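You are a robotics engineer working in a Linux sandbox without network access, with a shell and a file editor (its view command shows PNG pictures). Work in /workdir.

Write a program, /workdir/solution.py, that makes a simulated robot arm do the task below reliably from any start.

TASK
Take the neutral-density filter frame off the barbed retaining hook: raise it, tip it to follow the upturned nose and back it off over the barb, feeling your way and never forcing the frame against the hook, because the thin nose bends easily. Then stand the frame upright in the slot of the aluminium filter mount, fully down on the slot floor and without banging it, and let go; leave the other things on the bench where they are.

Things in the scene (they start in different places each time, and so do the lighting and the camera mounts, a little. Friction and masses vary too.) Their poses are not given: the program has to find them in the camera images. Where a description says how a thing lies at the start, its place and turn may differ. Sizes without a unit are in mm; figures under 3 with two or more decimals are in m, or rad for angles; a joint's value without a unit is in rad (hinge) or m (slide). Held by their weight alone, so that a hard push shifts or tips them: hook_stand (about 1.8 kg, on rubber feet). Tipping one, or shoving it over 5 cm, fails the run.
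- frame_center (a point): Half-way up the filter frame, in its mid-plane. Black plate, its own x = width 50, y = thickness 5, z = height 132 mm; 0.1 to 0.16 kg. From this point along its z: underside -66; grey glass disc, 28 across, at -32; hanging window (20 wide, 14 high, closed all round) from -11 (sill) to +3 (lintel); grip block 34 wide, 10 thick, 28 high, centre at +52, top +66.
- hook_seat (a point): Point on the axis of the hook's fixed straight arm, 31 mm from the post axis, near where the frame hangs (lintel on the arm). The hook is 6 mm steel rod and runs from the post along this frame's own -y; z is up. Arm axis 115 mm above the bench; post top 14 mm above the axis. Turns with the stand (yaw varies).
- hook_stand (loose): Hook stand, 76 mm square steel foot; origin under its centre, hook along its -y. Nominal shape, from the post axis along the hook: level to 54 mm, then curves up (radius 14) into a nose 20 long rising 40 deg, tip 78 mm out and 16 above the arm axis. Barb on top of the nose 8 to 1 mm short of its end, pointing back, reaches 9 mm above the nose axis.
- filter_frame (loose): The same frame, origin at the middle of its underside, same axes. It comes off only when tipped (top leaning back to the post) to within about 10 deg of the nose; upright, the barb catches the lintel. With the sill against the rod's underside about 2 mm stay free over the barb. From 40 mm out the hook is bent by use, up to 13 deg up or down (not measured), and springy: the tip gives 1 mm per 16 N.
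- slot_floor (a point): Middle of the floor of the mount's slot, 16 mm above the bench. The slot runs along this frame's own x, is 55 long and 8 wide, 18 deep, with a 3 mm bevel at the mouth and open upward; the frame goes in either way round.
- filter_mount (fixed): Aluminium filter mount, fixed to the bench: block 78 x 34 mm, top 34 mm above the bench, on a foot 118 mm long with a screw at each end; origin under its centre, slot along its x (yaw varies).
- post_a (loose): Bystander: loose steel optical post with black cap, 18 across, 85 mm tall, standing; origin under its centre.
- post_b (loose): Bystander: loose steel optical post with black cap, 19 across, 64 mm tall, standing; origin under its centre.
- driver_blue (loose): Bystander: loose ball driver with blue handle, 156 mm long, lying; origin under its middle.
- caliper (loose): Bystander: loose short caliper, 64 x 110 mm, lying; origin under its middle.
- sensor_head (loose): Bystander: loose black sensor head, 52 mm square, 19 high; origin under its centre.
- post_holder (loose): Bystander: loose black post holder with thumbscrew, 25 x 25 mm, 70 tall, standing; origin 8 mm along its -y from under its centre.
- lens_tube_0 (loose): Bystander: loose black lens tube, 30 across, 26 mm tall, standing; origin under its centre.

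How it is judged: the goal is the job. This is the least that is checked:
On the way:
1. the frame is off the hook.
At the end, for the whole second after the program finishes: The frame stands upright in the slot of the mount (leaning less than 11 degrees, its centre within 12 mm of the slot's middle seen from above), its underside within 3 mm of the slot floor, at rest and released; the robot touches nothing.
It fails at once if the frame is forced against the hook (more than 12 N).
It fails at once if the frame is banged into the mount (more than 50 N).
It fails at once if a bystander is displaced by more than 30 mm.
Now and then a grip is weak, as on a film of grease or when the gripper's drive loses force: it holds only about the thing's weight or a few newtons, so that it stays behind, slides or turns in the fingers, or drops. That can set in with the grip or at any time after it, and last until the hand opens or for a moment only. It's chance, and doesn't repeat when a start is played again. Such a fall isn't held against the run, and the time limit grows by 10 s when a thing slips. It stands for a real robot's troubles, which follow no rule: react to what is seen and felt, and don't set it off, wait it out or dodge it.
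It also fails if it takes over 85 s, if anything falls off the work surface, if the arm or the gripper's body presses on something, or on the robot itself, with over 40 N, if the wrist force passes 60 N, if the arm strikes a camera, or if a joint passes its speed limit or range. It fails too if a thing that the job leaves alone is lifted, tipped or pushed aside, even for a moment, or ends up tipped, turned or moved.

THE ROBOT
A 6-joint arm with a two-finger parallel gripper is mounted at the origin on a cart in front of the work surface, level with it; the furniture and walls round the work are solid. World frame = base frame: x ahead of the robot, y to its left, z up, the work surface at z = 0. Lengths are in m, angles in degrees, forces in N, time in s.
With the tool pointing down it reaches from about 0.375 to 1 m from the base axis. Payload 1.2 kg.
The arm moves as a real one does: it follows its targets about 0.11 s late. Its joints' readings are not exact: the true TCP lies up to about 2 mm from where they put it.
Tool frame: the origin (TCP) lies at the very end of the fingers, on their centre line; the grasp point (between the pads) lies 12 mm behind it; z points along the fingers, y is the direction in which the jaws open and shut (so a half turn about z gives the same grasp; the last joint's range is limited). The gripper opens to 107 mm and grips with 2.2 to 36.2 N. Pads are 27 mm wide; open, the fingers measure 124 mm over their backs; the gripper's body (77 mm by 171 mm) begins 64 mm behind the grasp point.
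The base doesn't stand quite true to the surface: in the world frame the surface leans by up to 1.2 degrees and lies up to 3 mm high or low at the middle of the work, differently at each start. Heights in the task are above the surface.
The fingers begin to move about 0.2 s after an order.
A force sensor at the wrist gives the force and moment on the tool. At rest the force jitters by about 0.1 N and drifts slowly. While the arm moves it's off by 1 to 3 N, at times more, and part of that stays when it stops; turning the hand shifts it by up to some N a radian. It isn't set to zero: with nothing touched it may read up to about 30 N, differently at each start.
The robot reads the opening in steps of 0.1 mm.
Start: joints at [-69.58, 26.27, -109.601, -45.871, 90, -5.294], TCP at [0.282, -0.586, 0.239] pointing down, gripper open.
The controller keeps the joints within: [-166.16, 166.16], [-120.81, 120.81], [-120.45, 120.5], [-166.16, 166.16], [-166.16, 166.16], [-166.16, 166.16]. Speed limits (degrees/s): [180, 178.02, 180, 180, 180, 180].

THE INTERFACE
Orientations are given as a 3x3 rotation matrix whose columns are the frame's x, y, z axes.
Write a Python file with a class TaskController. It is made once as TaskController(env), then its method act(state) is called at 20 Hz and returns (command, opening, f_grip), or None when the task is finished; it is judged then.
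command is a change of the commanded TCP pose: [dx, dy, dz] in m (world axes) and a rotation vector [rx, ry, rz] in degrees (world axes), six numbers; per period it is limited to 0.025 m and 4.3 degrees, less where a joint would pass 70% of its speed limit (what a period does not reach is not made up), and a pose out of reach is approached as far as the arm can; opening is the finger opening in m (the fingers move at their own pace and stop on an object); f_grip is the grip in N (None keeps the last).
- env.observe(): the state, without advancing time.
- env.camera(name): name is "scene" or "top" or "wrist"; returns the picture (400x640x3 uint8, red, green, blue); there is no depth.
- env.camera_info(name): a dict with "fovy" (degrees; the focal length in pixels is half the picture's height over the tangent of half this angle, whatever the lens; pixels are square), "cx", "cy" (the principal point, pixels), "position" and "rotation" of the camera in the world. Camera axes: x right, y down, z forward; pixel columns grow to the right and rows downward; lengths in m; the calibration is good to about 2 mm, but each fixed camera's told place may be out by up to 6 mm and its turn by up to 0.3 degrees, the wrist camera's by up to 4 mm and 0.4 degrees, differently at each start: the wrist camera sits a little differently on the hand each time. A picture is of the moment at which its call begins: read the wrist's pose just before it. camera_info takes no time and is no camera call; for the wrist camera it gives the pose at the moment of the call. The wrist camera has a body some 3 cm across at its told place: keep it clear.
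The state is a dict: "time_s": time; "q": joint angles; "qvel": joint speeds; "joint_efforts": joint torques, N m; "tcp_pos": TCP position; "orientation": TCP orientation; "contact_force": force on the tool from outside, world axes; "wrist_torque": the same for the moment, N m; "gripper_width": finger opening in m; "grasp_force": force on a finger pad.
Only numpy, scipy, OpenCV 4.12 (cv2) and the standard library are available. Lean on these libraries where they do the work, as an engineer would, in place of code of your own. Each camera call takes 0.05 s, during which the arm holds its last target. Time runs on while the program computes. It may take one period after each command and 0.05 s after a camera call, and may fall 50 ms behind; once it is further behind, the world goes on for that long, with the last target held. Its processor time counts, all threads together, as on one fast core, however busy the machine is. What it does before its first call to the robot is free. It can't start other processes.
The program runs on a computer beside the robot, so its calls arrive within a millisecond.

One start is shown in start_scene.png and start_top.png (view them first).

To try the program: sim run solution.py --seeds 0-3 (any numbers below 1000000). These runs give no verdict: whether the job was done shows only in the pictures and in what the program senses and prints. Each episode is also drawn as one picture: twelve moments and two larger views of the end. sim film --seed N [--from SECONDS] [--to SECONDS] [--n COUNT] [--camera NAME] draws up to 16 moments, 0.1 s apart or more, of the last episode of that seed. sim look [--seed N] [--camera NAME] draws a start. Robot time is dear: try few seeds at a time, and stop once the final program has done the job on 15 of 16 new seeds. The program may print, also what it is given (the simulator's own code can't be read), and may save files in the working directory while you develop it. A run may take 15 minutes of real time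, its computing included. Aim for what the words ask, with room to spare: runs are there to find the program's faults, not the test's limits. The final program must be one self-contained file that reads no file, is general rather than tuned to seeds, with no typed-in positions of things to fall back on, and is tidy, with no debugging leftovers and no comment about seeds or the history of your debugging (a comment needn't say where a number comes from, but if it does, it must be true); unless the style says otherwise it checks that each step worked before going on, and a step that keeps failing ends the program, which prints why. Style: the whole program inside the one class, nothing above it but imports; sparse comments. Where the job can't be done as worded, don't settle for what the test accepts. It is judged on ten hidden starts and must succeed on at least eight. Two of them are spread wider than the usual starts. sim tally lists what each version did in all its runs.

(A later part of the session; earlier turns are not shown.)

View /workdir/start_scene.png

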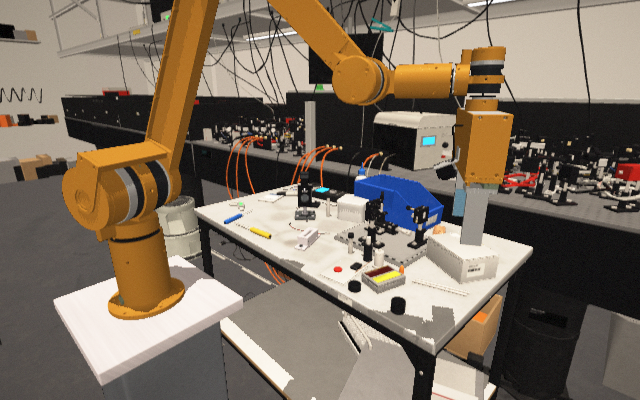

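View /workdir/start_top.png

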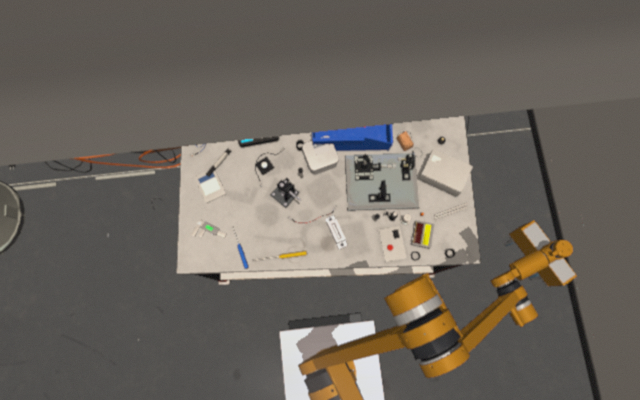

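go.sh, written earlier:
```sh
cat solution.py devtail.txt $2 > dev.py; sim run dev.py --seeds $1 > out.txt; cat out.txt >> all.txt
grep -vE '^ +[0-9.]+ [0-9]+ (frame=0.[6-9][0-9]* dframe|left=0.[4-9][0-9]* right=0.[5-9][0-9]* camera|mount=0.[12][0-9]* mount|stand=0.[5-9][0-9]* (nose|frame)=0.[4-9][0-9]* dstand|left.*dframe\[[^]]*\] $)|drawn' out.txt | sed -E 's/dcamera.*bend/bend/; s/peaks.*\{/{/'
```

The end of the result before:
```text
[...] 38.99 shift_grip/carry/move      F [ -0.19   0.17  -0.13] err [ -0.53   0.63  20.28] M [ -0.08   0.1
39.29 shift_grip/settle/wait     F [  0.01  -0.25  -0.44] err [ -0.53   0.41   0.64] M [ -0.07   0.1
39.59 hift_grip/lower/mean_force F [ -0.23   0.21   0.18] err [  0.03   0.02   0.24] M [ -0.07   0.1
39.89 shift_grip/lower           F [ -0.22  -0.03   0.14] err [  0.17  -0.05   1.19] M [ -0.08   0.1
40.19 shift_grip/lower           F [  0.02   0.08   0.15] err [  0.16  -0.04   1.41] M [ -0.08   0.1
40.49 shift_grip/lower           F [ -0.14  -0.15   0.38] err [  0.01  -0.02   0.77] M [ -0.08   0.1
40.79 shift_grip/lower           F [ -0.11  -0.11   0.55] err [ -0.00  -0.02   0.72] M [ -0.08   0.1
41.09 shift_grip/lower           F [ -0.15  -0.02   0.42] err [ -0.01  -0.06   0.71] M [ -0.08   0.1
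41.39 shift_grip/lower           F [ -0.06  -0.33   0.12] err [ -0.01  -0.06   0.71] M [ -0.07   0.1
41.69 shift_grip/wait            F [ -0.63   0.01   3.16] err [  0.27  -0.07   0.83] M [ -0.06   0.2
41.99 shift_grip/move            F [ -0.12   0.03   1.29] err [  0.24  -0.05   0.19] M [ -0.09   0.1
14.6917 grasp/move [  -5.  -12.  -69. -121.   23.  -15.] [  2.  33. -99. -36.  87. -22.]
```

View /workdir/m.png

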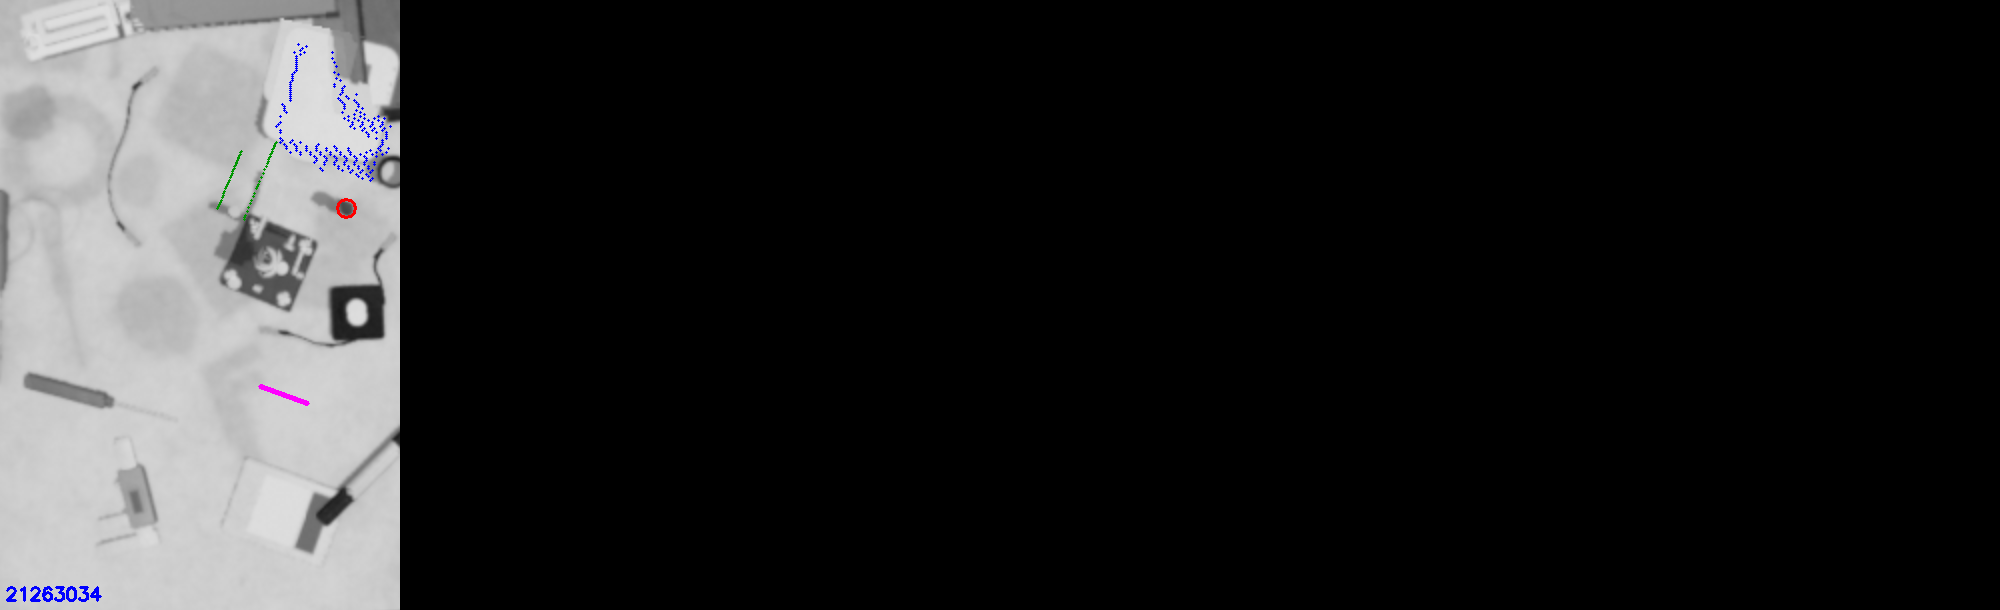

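```bash
cd /workdir && cat solution.py && cat go.sh devtail.txt && awk 'length>120' solution.py
```

```bash
cd /workdir && sim tally; ls
```

```text
from itertools import combinations, product

import cv2
import numpy as np
from scipy.optimize import least_squares
from scipy.spatial.transform import Rotation


class TaskController:
    """Unhooks the filter frame and stands it in the mount. Units: mm, degrees, N.

    Poses are 4x4 matrices. The job is a generator that yields one command per period.
    """

    class Failed(Exception):
        """A step did not work and there is nothing more to try."""

    class Regrip(Exception):
        """The frame, still on the hook, has to be gripped afresh."""

    class Dropped(Exception):
        """The frame has left the fingers."""

    PERIOD = 0.05
    OPEN, GRIP = 107.0, 25.0
    BEND_AT, ARC_AT, ARC_RADIUS, NOSE_RISE = 40.0, 54.0, 14.0, 40.0
    NOSE_AT = ARC_AT + ARC_RADIUS * np.radians(NOSE_RISE)
    TIP_AT, CLEAR_AT = NOSE_AT + 20, NOSE_AT + 29
    # Height of the rod's axis in the frame: window centred on it, sill touching it.
    CENTRED, ON_SILL = -4.0, -8.0
    STIFFNESS = 6.0  # N/mm, of the held frame against the hook
    PADS = ["left", "right"]

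    def __init__(self, env):
        self.env = env
        self.state = env.observe()
        info = env.camera_info("wrist")
        self.focal = 200 / np.tan(np.radians(info["fovy"] / 2))
        self.centre = np.array([info["cx"], info["cy"]])
        self.target = self.tool()
        self.sent = self.target.copy()
        self.trim = np.zeros(3)
        self.opening = self.OPEN
        self.models = self.build_models()
        self.poses = {"camera": self.inv(self.target) @ self.matrix(info["rotation"], info["position"])}
        # Each pose is relative to its parent body, or to the world if it has none.
        self.parent = {"camera": "tool", "nose": "stand"}
        self.survey_views = []
        self.holding, self.guard_grip, self.weak_periods = False, False, 0
        self.seat = self.seen_hold = None
        # The frame on the hook: length along the rod, the rod's place in the window, its turn about the rod.
        self.along, self.height, self.aside, self.swing = None, 0.0, 0.0, 0.0
        self.slot_roll = None
        self.zero = self.force()
        self.steps = self.job()

    def act(self, state):
        self.state = state
        try:
            fault = self.grip_fault()
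            command = self.steps.throw(fault) if fault else next(self.steps)
            return command, self.opening / 1000, self.GRIP
        except StopIteration:
            return None
        except self.Failed as why:
            print(f"Stopped: {why}")
            return None

    # ---------------------------------------------------------------- the job

    def job(self):
        yield from self.survey()
        views = yield from self.inspect_hook()
        self.swing, roll = self.plan_swing(*self.find_obstacles(self.survey_views + views))
        for _ in range(3):
            try:
                yield from self.grasp(roll)
                if self.along is None:
                    yield from self.carry(self.world("frame") @ self.pose((0, 0, 30)), 25, 10)
                else:
                    yield from self.unhook()
                if roll < self.slot_roll:
                    yield from self.shift_grip(roll)
                yield from self.insert()
            except self.Dropped:
                print("The frame has left the fingers")
            yield from self.let_go()
            if (yield from self.is_seated()):
                return
            print("The frame is in the slot but not seated; taking it again")
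            roll = self.mount_roll(self.world("frame"))
        raise self.Failed("the frame does not stay seated in the slot")

    def survey(self):
        yield from self.move(self.hand((420, -450, 420), -40, 0), 310, 52)
        for x, y in (570, -130), (550, 70), (560, 300), (710, 280), (720, 20):
            yield from self.move(self.hand((x, y, 420), 0, 0), 310, 52)
            yield from self.settle(4, 4)
            self.survey_views.append(self.look())
        self.fit(self.survey_views, self.PADS, {"camera": [3, 3, 3, .2, .2, .2]}, (16, 10, 6, 3, 2))
        self.find_stand(self.survey_views)
        self.find_mount(self.survey_views)

    def look_round(self, body, aim, angles):
        """Pictures of a point of a body, from (turn, tilt, distance) viewpoints."""
        pose, views = self.poses[body], []
        yaw = self.heading(self.outward(pose))
        for turn, tilt, distance in angles:
            yield from self.move(self.viewpoint((pose @ [*aim, 1])[:3], yaw + turn, tilt, distance), 250, 50)
            yield from self.settle(6, 3)
            views.append(self.look())
        return views

    def inspect_hook(self):
        """Measure the stand, the hanging frame, the bend of the nose and the camera's true place."""
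        angles = (-30, 40, 280), (0, 52, 260), (25, 35, 280), (0, 22, 270)
        views = yield from self.look_round("stand", (0, -40, 125), angles)
        free = {"camera": [1, 1, 1, .3, .3, .3], "stand": [3, 3, 3, 1, 1, 3], "frame": [3, 4, 1, 2, 2, 5]}
        self.fit(views, self.PADS + ["stand", "frame"], free, (8, 5, 3, 2))
        self.choose("nose", [self.pose((0, -self.BEND_AT, 115), (a, 0, 0)) for a in range(-16, 17, 2)], views)
        free["nose"] = [0, 0, 0, 3, 0, 0]
        seen = self.fit(views, self.PADS + ["stand", "frame", "nose"], free, (2, 1.5, 1.5))
        if min(seen["stand"], seen["frame"], seen["nose"]) < 0.3:
            raise self.Failed(f"the hook and the frame do not match their models: {seen}")
        # The tall stand shows the bench's lean better than the low mount does.
        mount = self.inv(self.poses["stand"]) @ self.poses["mount"]
        self.poses["mount"] = self.poses["stand"] @ self.pose(mount[:3, 3], (0, 0, self.heading(mount)))
        self.fit(self.survey_views + views, ["mount"], {"mount": [2, 2, 2, .03, .03, 1]}, (2.5, 1.5))
        self.slot_roll = self.mount_roll()
        return views

    def mount_roll(self, *frames):
        """The least roll of the grip with which the elbow allows the frame into the slot."""
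        for roll in np.arange(20, 66, 2.5):
            if self.reachable([self.in_slot(16), self.in_slot(148), *map(self.outward, frames)], roll):
                return roll
        raise self.Failed("the mount is out of reach")

    def plan_swing(self, posts, rims):
        """Choose the frame's swing about the rod, and the grip's roll, that keep clear of tall things.

        Posts topple unfelt and must be missed; the rims are those of fixed things, which would be felt.
        """
        frame = self.world("frame")
        side = self.inv(frame) @ self.outward(frame)
        lengths = np.linspace(-self.poses["frame"][1, 3], self.CLEAR_AT, 60)
        plate = self.box_edges(self.models["frame"][1][0])[::3, :3]
        hand = self.box_edges(((-39, -86, -150), (39, 86, -76)), ((58, -44, -180), (98, -4, -140)))[::4, :3]
        plans = []
        for swing in sorted(range(-45, 81, 5), key=lambda a: max(a, -2 * a)):
            self.swing = swing * side[0, 0]
            path = np.array([self.on_hook(s, self.CENTRED) @ side for s in lengths])
            stops = [frame @ side, *path[::8], path[-1], self.pose((0, 0, 100)) @ path[-1]]
            rolls = sorted(np.arange(-20, 66, 2.5),
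                           key=lambda r: 25 * (r < self.slot_roll) + 2 * max(r + swing - 50, 0) + abs(r - 20) / 20)
            roll = next((r for r in rolls if r + swing <= 70 and self.reachable(stops, r)), None)
            if roll is None:
                continue
            swept = np.vstack([plate @ p[:3, :3].T + p[:3, 3] for p in path]
                              + [hand @ p[:3, :3].T + p[:3, 3] for p in path[::-6] @ self.hold(roll)])
            room = min(self.clearance(swept, posts), 7), min(self.clearance(swept, rims), 4)
            # Ranked: posts missed, then rims missed, then the most room, then the least swing.
            plans.append((min(room[0], 3.5), room[1] > 0, sum(room), -len(plans), self.swing, roll))
            if room == (7, 4):
                break
        if not plans:
            raise self.Failed("the hook is out of reach")
        if max(plans)[0] < 0.5:
            raise self.Failed("the frame cannot come off the hook without knocking a post over")
        return max(plans)[-2:]

    @staticmethod
    def clearance(points, pillars):
        """Least distance from the points to upright pillars, given as rows of x, y, top, radius."""
        gaps = [np.hypot(np.maximum(np.hypot(*(points[:, :2] - (x, y)).T) - radius, 0),
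                         np.maximum(points[:, 2] - top, 0)).min() for x, y, top, radius in pillars]
        return min(gaps, default=np.inf)

    def grasp(self, roll):
        """Grip the block by its faces, the hand rolled in their plane."""
        support, frame = self.parent["frame"], self.world("frame")
        hold = self.inv(frame) @ self.outward(frame) @ self.hold(roll)
        free = {support: [.5, .5, .5, .1, .1, .1]}
        for _ in range(3):
            yield from self.move(self.world("frame") @ hold @ self.pose((0, 0, -42)), 200, 50)
            yield from self.settle()
            self.fit([self.look()], [support, "frame"], free, (3, 1.5))
            self.opening = 45
            yield from self.move(self.world("frame") @ hold, 60, 30)
            yield from self.settle()
            if (yield from self.close()):
                break
            self.opening, free["frame"] = self.OPEN, [1, 2, 1, 2, 2, 2]
            yield from self.wait(12)
        else:
            raise self.Failed("the fingers do not close on the grip block")
        self.seat = self.world("frame")
        if support == "stand":
            self.along = -self.poses["frame"][1, 3]
        self.take_hold()

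    def take_hold(self):
        self.attach("frame", "tool")
        self.holding = True
        # The fingers centre the frame, so any sideways offset in the picture is the camera's.
        view, gripped = self.look(), self.poses["frame"]
        self.fit([view], ["frame"], {"frame": [0, 1, 0, .5, 0, .5]}, (4, 2))
        self.seen_hold = self.see_hold(view, self.poses["frame"])
        self.poses["frame"] = gripped if self.distance(self.seen_hold, gripped) < 4 else self.seen_hold

    def close(self):
        self.opening = 0
        yield from self.wait(6)
        for _ in range(14):
            if self.state["grasp_force"] > 0.8 * self.GRIP:
                break
            yield from self.wait(1)
        yield from self.wait(3)
        return 8.5 < self.width() < 11.5

    # ------------------------------------------------------------ on the hook

    def unhook(self):
        start = self.along
        for attempt in range(4):
            try:
                if attempt:
                    yield from self.regrip(start, attempt)
                self.guard_grip = True
                yield from self.work_off()
                break
            except self.Regrip as why:
                print(f"Gripping again: {why}")
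            finally:
                self.guard_grip = False
        else:
            raise self.Failed("the frame does not come off the hook")
        self.along = None
        yield from self.move(self.pose((0, 0, 100)) @ self.target, 80 if self.swing else 150, 30)

    def work_off(self):
        """Raise the frame, tip it round the bend, feel for the nose's underside and pass the barb."""
        yield from self.centre_on_rod(swung=False)
        slip = self.check_hold("stand")
        if 1.5 < slip < 3.3:
            yield from self.centre_on_rod(swung=False)
            slip = self.check_hold()
        if slip > 1.5:
            raise self.Regrip("the frame stays behind")
        yield from self.centre_on_rod()
        for station, gap in (4.5, 0.7), (6, 0.3), (6, 0):
            for _ in range(3):
                self.zero = yield from self.mean_force(3)
                arrived = yield from self.slide(self.NOSE_AT + station, drift=0.06)
                yield from self.settle() if arrived else self.back_off()
                slip = self.check_hold("stand")
                if arrived and slip < 1.5:
                    break
                if self.along < self.NOSE_AT + 8:
                    yield from self.centre_on_rod()
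            else:
                raise self.Regrip("the frame keeps slipping or catching")
            yield from self.feel_sill(gap)
            if self.check_hold() > 1.5:
                raise self.Regrip("the frame slid under the touch of the rod")
            if (yield from self.slide(self.CLEAR_AT)):
                return
            print("Held up at the barb; backing off to feel for the rod again")
            yield from self.back_off()
            self.check_hold()
        raise self.Regrip("the frame does not pass the barb")

    def centre_on_rod(self, swung=True):
        self.height, self.aside = self.CENTRED, 0.0
        goal = self.on_hook(self.along, self.height) if swung else self.seat @ self.pose((0, 0, -self.CENTRED))
        window = self.pose((0, 0, self.CENTRED))
        yield from self.move(goal @ window, 7, 20, self.poses["frame"] @ window)
        yield from self.wait(5)

    def rod_height(self):
        return (self.inv(self.world("frame")) @ self.on_hook(self.along, 0))[2, 3]

    def hook_step(self):
        return self.send(self.on_hook(self.along, self.height) @ self.inv(self.poses["frame"]))

    def slide(self, goal, drift=0.0):
        """Follow the rod, giving way to a touch on the sill or the lintel. False if held up.

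        drift lets the force zero follow the sensor's shift while the hand turns.
        """
        for _ in range(300):
            load = self.load()
            if load[1] * np.sign(goal - self.along) > 3 or np.linalg.norm(load) > 5:
                return False
            if self.weak_periods and self.along < min(goal, self.TIP_AT):
                return False
            if np.linalg.norm(load) < 1.5:
                self.zero += drift * (self.force() - self.zero)
            give = 0.03 * (load - np.clip(load, -1.2, 1.2))
            self.aside, self.height = self.aside - give[0], self.height - give[2]
            if self.along < self.NOSE_AT + 6 and goal < self.NOSE_AT + 7 and abs(load[2]) < 1:
                self.height += np.clip(self.CENTRED - self.height, -0.15, 0.15)
            speed = np.interp(self.along - self.NOSE_AT, (-20, -15, 3, 6, 17, 23), (14, 6, 6, 3.5, 3.5, 10))
            if self.swing and self.along < self.NOSE_AT:
                speed = min(speed, 8)
            step = self.PERIOD * speed * np.clip((3.5 - abs(load[2])) / 2, 0, 1)
            self.along += np.clip(goal - self.along, -step, step)
            yield self.hook_step()
            if abs(goal - self.along) < 1e-6:
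                return True
        return False

    def back_off(self):
        """Retrace the last few millimetres, to take the load off the hook."""
        for step in (1, 0.5, 0.5, 0.5, 0.5, 0, 0, 0, 0, 0, 0):
            self.along = max(self.along - step, 26)
< truncated lines 317-822 >
...np.maximum(step.mean(2), 0)
        else:
            slope = np.sqrt((step ** 2).mean(2) + 2 * step.var(2))
        before, here, after = slope[:, :-2], slope[:, 1:-1], slope[:, 2:]
        contrast = (here / (colour[:, 2:-2].mean(2) + 25)) ** 2
        weight = (here > before) * (here >= after) * contrast / (contrast + (0.035 if kind == "any" else 0.08) ** 2)
        offsets = offsets[2:-2]
        best = np.arange(len(edges)), (weight * np.exp(-0.5 * (offsets / reach) ** 2)).argmax(1)
        a, b, c = before[best], here[best], after[best]
        miss = offsets[best[1]] + 0.25 * np.clip((a - c) / np.minimum(a - 2 * b + c, -1e-9), -1, 1)
        return {"edges": edges, "pixels": pixels + normals * miss[:, None], "normals": normals,
                "weight": weight[best], "miss": miss}

    def support(self, name, views, slack=0.9):
        """Share of the body's outline that the pictures bear out."""
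        found = [m for view in views if (m := self.match(name, view, 1.5 * slack))]
        votes = [m["weight"] * np.exp(-(m["miss"] / slack) ** 2) for m in found]
        return float(np.concatenate(votes).mean()) if votes else 0.0

    def choose(self, name, candidates, views, slack=1.2):
        def score(pose):
            self.poses[name] = pose
            return self.support(name, views, slack)
        self.poses[name] = max(candidates, key=score)

    def fit(self, views, bodies, free, reaches):
        """Adjust poses (free: expected error per axis) until the bodies' edges lie on the pictures'."""
        start = dict(self.poses)
        spread = np.array(list(free.values()), float)
        x = np.zeros(np.count_nonzero(spread))

        def adjusted(x):
            change = np.zeros_like(spread)
            change[spread > 0] = x * spread[spread > 0]
            return {**start, **{n: start[n] @ self.pose(c[:3], c[3:]) for n, c in zip(free, change)}}

        def residuals(x, found, scale):
            poses, parts = adjusted(x), [x]
            for name, view, m in found:
                pixels, depth = self.project(self.in_camera(name, view, poses), m["edges"][:, :3])
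                miss = (((pixels - m["pixels"]) * m["normals"]).sum(1) + m["edges"][:, 12] * self.focal / depth) / scale
                parts.append(0.7 * np.sign(miss) * np.sqrt(m["weight"] * np.log1p(miss ** 2)))
            return np.concatenate(parts)

        for reach in reaches:
            found = [(name, view, m) for view in views for name in bodies if (m := self.match(name, view, reach))]
            x = least_squares(residuals, x, method="lm", max_nfev=4, args=(found, 0.3 * reach)).x
            self.poses = adjusted(x)
        return {name: round(self.support(name, views), 2) for name in bodies}

    # ------------------------------------------------------ search of the bench

    CELL, CORNER, CELLS = 2.0, np.array([340.0, -400.0]), (280, 470)

    def layer(self, view, height):
        """The picture's brightness, relative to the bench's, mapped onto a level plane; NaN where unseen."""
        if "grey" not in view:
            grey = view["grey"] = view["image"].mean(2)
            grey /= np.percentile(grey[:240:4, ::4], 70)
            grey[365:] = np.nan
            for pad in self.PADS:
                corners = np.array(list(product(*np.transpose(self.models[pad][1][0])))) * (1.2, 1.5, 1)
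                hull = cv2.convexHull(self.project(self.in_camera(pad, view), corners)[0].astype(np.int32))
                cv2.fillConvexPoly(grey, hull, np.nan)
        lens = np.array([[self.focal, 0, self.centre[0]], [0, self.focal, self.centre[1]], [0, 0, 1]])
        plane = [[self.CELL, 0, self.CORNER[0]], [0, self.CELL, self.CORNER[1]], [0, 0, height], [0, 0, 1]]
        return cv2.warpPerspective(view["grey"], lens @ self.in_camera(None, view)[:3] @ plane, self.CELLS,
                                   flags=cv2.INTER_LINEAR | cv2.WARP_INVERSE_MAP, borderValue=np.nan)

    def cells_in(self, body):
        """The x and y of every cell of the search grid in a body's axes (None: the world's)."""
        xy = self.CORNER + self.CELL * np.dstack(np.meshgrid(*map(np.arange, self.CELLS)))
        pose = self.world(body)
        return np.moveaxis((xy - pose[:2, 3]) @ pose[:2, :2], 2, 0)

    def darkness(self, views, height):
        """Dark in every view that shows the place, so not a moving shadow or a thing at another height."""
        brightest = np.fmax.reduce([self.layer(view, height) for view in views])
        return np.clip(1 - np.nan_to_num(brightest, nan=1), 0, 1)

    def shape_response(self, dark, rectangles, yaw):
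        """How much darker the turned rectangles (centre x, y, size x, y) are than their border."""
        x, y = np.meshgrid(*[np.arange(-40, 41) * self.CELL] * 2)
        c, s = np.cos(np.radians(yaw)), np.sin(np.radians(yaw))
        gap = np.min([np.maximum(abs(c * x + s * y - u) - w / 2, abs(c * y - s * x - v) - h / 2)
                      for u, v, w, h in rectangles], axis=0)
        inside, border = gap < 0, (gap > 2) & (gap < 10)
        return cv2.filter2D(dark, -1, inside / inside.sum() - border / border.sum())

    def peaks(self, scores, yaws, count):
        """The best few well-separated level poses in a stack of score maps."""
        best, turn = np.max(scores, axis=0), np.argmax(scores, axis=0)
        for _ in range(count):
            cell = cv2.minMaxLoc(best)[3]
            yield self.pose((*(self.CORNER + self.CELL * np.array(cell)), 0), (0, 0, yaws[turn[cell[::-1]]]))
            cv2.circle(best, cell, 5, -1e9, -1)

    def find_stand(self, views):
        shapes = {8: [(0, 0, 76, 76)], 120: [(0, 0, 30, 30), (0, -31, 50, 6)], 168: [(0, -31, 34, 11)]}
        dark = {height: self.darkness(views, height) for height in shapes}
        yaws = np.arange(0, 360, 7.5)
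        scores = [np.prod([np.maximum(self.shape_response(dark[h], shapes[h], yaw), 0) + 0.03 for h in shapes], axis=0)
                  for yaw in yaws]
        self.parent["frame"] = "stand"
        fitted = []
        for pose in self.peaks(scores, yaws, 3):
            self.poses.update(stand=pose, frame=self.pose((0, -31, 115)))
            free = {"stand": [4, 4, 3, .5, .5, 5], "frame": [2, 3, 0, 1, 1, 4]}
            fitted.append((np.mean(list(self.fit(views, list(free), free, (4, 3, 2, 1.5)).values())), self.poses))
            if fitted[-1][0] > 0.48:
                break
            self.poses = dict(self.poses)
        seen, self.poses = max(fitted, key=lambda f: f[0])
        if seen < 0.35:
            raise self.Failed("the hook stand with the frame was not found")

    def edge_directions(self, views, height, faint=0.25):
        """Mean over the views of the edges' doubled direction on a level plane: long where they agree."""
        total, count = 0, 1
        for view in views:
            log = np.log(self.layer(view, height) + 0.1)
            x, y = cv2.Sobel(log, -1, 1, 0), cv2.Sobel(log, -1, 0, 1)
            field = np.array([x * x - y * y, 2 * x * y]) / (x * x + y * y + faint ** 2)
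            count = count + np.isfinite(field[0]).astype(np.float32)
            total = total + cv2.patchNaNs(field, 0)
        return total / count

    def find_mount(self, views):
        edges = self.models["mount"][0]
        yaws = np.arange(-90, 90, 5)
        scores = np.zeros((len(yaws), *self.CELLS[::-1]), np.float32)
        for height, low, high in (33, 30.5, 35), (6, 5.5, 6.5), (13, 13, 14):
            field = self.edge_directions(views, height)
            level = edges[(low < edges[:, 2]) & (edges[:, 2] < high) & (edges[:, 5] == 0)]
            if height < 10:
                level = level[abs(level[:, 0]) > 40]
            for score, yaw in zip(scores, yaws):
                turn = np.exp(1j * np.radians(yaw))
                cells = np.round((level[:, 0] + 1j * level[:, 1]) * turn / self.CELL) + 35 + 35j
                kernel = np.zeros((71, 71), complex)
                np.add.at(kernel, (cells.imag.astype(int), cells.real.astype(int)),
                          -((level[:, 3] + 1j * level[:, 4]) * turn) ** 2)
                score += cv2.filter2D(field[0], -1, kernel.real) + cv2.filter2D(field[1], -1, kernel.imag)
        fitted = []
        for pose in self.peaks(scores, yaws, 5):
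            self.poses["mount"] = pose
            fitted.append((self.fit(views, ["mount"], {"mount": [3, 3, 3, .5, .5, 4]}, (3, 2, 1.5))["mount"],
                           self.poses["mount"]))
        seen, self.poses["mount"] = max(fitted, key=lambda f: f[0])
        if seen < 0.35:
            raise self.Failed("the filter mount was not found")

    def find_obstacles(self, views):
        """Tall things round the stand, as pillars: black-capped posts, and the rims of larger things."""
        bench = self.poses["stand"][2, 3]
        (x, y), (u, v), (p, q) = self.cells_in(None), self.cells_in("stand"), self.cells_in("mount")
        near = (np.hypot(u, v) < 220) & (np.maximum(abs(u), abs(v)) > 48)
        posts, rims = [], []
        offset = np.arange(-7, 8) * self.CELL + 1j * np.arange(-7, 8)[:, None] * self.CELL
        disc = (abs(offset) < 7.5) / np.sum(abs(offset) < 7.5)
        ring = np.exp(-((abs(offset) - 9) / 1.5) ** 2)
        ring = ring / ring.sum() * np.exp(2j * np.angle(offset))
        for top in 64, 85:
            layers = np.array([self.layer(view, bench + top - 4) for view in views])
            dark = (layers < 0.5).sum(0) / np.maximum(np.isfinite(layers).sum(0), 3)
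            field = self.edge_directions(views, bench + top - 4)
            caps = cv2.filter2D(field[0], -1, ring.real) + cv2.filter2D(field[1], -1, ring.imag)
            caps *= near & (cv2.filter2D(dark, -1, disc) > 0.55)
            found = (caps > 0.36) & (caps == cv2.dilate(caps, np.ones((9, 9))))
            posts += [(a, b, bench + top, 9.5) for a, b in zip(x[found], y[found])]
        heights = np.arange(24, 103, 6)
        agree = np.array([cv2.GaussianBlur(np.hypot(*self.edge_directions(views, bench + h, 0.15)), (0, 0), 1)
                          for h in heights])
        tops = heights[agree.argmax(0)]
        raised = near & (agree.max(0) > 0.48) & (tops > 45) & ((abs(p) > 85) | (abs(q) > 55))
        count, labels, stats, _ = cv2.connectedComponentsWithStats(raised.astype(np.uint8))
        for label in range(1, count):
            if stats[label, 2:4].max() * self.CELL > 55:
                cells = labels == label
                top = bench + np.median(tops[cells]) + 9
                rims += [(a, b, top, 1) for a, b in zip(x[cells][::5], y[cells][::5])]
        return posts, rims

    def free_spot(self, roll):
        """Frame pose standing on the barest patch of bench that both grips reach."""
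        stand = self.poses["stand"]
        layers = np.array([self.layer(view, stand[2, 3]) for view in self.survey_views])
        busy = np.hypot(*self.edge_directions(self.survey_views, stand[2, 3])) > 0.2
        bare = (np.nan_to_num(np.fmax.reduce(layers)) > 0.7) & (np.isfinite(layers).sum(0) > 1) & ~busy
        room = cv2.distanceTransform(bare.astype(np.uint8), cv2.DIST_L2, 3) * self.CELL
        (x, y), (u, v) = self.cells_in(None), self.cells_in("stand")
        room[(np.hypot(u, v + 20) < 150) | (v < -40)] = 0
        cells = np.flatnonzero(room > 32)[::7]
        for cell in sorted(cells, key=lambda c: np.hypot(u.flat[c], v.flat[c]) - 10 * min(room.flat[c], 48)):
            turn = np.degrees(np.arctan2(y.flat[cell], x.flat[cell])) - self.heading(stand)
            spot = stand @ self.pose((u.flat[cell], v.flat[cell], 66), (0, 0, turn))
            if self.reachable([spot], roll) and self.reachable([spot], self.slot_roll):
                return spot
        raise self.Failed("there is no clear place on the bench to change the grip")
cat solution.py devtail.txt $2 > dev.py; sim run dev.py --seeds $1 > out.txt; cat out.txt >> all.txt
grep -vE '^ +[0-9.]+ [0-9]+ (stand=0.[5-9][0-9]* frame=0.[4-9][0-9]* stand|mount=0.4[0-9]* mount|frame=0.[6-9][0-9]* mount|frame=0.[6-9][0-9]* dframe|left=0.[4-9][0-9]* right=0.[5-9][0-9]* camera|mount=0.[1-3][0-9]* mount|stand=0.[0-2][0-9]* frame=[0-9.]* stand|stand=0.[5-9][0-9]* (nose|frame)=0.[4-9][0-9]* dstand|left.*dframe\[[^]]*\] $)|drawn' out.txt | sed -E 's/dcamera.*bend/bend/; s/peaks.*\{/{/'

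import pickle, time
np.set_printoptions(precision=2,suppress=True,linewidth=200)
_T=TaskController
class TaskController(_T):
    def __init__(s,env):
        s.shots=[];s.log=[];s.fits=[];s.id='%08d'%(abs(env.camera_info('top')['position'][0])*1e8%1e8);print('id',s.id)
        super().__init__(env)
    def stack(s):
        g=s.steps;n=[]
        while g is not None and hasattr(g,'gi_code'): n.append(g.gi_code.co_name);g=g.gi_yieldfrom
        return '/'.join(n[1:])
    def act(s,st):
        try: r=super().act(st)
        except Exception:
            import traceback;traceback.print_exc();print(traceback.format_exc());r=None
        s.log.append((st,s.target.copy(),s.stack(),{k:s.world(k) for k in s.poses}))
        if r is None: pickle.dump((s.shots,s.log,s.fits),open(f'd/r_{s.id}.pk','wb'))
        return r
    def look(s):
        c=s.env.camera_info('wrist');v=super().look();v['k']=len(s.shots)
        s.shots.append(('wrist',c,s.state,v['image'].round().astype(np.uint8)));return v
    def fit(s,v,b,f,r,**k):
        p0=dict(s.poses);x=super().fit(v,b,f,r,**k);sh=lambda T:np.r_[T[:3,3],s.rotvec(T)]
        s.fits.append(([w['k'] for w in v],b,dict(s.poses),dict(s.parent)))
        print('%.1f'%s.state['time_s'],len(s.fits)-1,*[f'{n}={q}' for n,q in x.items()],*[f'{n}{sh(s.poses[n])}' if s.state['time_s']<8 else f'd{n}{sh(s.inv(p0[n])@s.poses[n])}' for n in f], 'bend %.1f'%-s.rotvec(s.poses['nose'])[0] if 'nose' in f else '')
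        return x
    def feel_sill(s,gap):
        yield from super().feel_sill(gap)
        print('%.1f'%s.state['time_s'],'touch at %.2f'%(s.height-gap))
    def insert(s):
        yield from super().insert()
        print('%.1f'%s.state['time_s'],'floor at',(s.inv(s.poses['mount'])@s.world('frame')@[0,0,-66,1])[:3])
    def is_seated(s):
        r=yield from super().is_seated()
        T=s.poses['frame'];print('%.1f'%s.state['time_s'],'FOUND',r,(T@[0,0,-66,1])[:3],s.rotvec(T))
        return r
    def grip_fault(s):
        if s.holding and s.state['grasp_force']<20 and getattr(s,'gf',25)>=20: print('%.2f'%s.state['time_s'],'DIP',s.state['grasp_force'],s.stack())
        s.gf=s.state['grasp_force'] if s.holding else 25
        return super().grip_fault()
    def regrip(s,*a):
        print('%.1f'%s.state['time_s'],'regrip from',s.along,s.height)
        yield from super().regrip(*a)
        print('%.1f'%s.state['time_s'],'regripped',(s.inv(s.seat)@s.world('frame'))[:3,3],s.rotvec(s.inv(s.seat)@s.world('frame')))
    def plan_swing(s,p,r):
        x=super().plan_swing(p,r);print('PLAN',np.array(x),s.slot_roll,[(s.inv(s.poses['stand'])@[*q[:3],1])[:3].round().tolist() for q in p],len(r));return x
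```

```text
versions 1-1: 1 runs
version 2, p1.py: 4 runs, on seeds 1-4; peak wrist force 1 N, highest fall 0 mm, largest shift of a thing to be left alone 0 mm
version 3, p2.py: 2 runs, on seeds 1-2; peak wrist force 1 N, highest fall 0 mm, largest shift of a thing to be left alone 0 mm
version 4, dev.py: 1 runs, on seeds 1; peak wrist force 10 N, highest fall 5 mm, largest shift of a thing to be left alone 0 mm
version 5, dev.py: 1 runs, on seeds 1; peak wrist force 6 N, highest fall 0 mm, largest shift of a thing to be left alone 0 mm
version 6, dev.py: 4 runs, on seeds 2-5; peak wrist force 5 N, highest fall 1 mm, largest shift of a thing to be left alone 117 mm
version 7, dev.py: 8 runs, on seeds 6-13; peak wrist force 4 N, highest fall 4 mm, largest shift of a thing to be left alone 118 mm
version 8, dev.py: 6 runs, on seeds 1-6; peak wrist force 4 N, highest fall 3 mm, largest shift of a thing to be left alone 119 mm
version 9, dev.py: 6 runs, on seeds 1-6; peak wrist force 10 N, highest fall 73 mm, largest shift of a thing to be left alone 117 mm
version 10, p3.py: 1 runs, on seeds 12; peak wrist force 14 N, highest fall 0 mm, largest shift of a thing to be left alone 0 mm
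version 11, dev.py: 2 runs, on seeds 3,12; peak wrist force 3 N, highest fall 0 mm, largest shift of a thing to be left alone 0 mm
version 12, dev.py: 8 runs, on seeds 100-107; peak wrist force 4 N, highest fall 0 mm, largest shift of a thing to be left alone 0 mm
version 13, dev.py: 1 runs, on seeds 100; peak wrist force 4 N, highest fall 0 mm, largest shift of a thing to be left alone 0 mm
The program as it stands hasn't run.
all.txt
base.txt
bin.py
d
dev.py
devtail.txt
fr.py
go.sh
inj.txt
kin.py
lg.py
m.png
m2.png
m20.png
m25.png
off.py
out.txt
ov.py
p0.py
p1.py
p2.py
p3.py
pics
pl.py
reach.py
sh.py
solution.py
start_scene.png
start_top.png
sweep.py
t1.py
t2.py
u.py
v1.py
vis.py
vox.py
vox2.py
z.py
```

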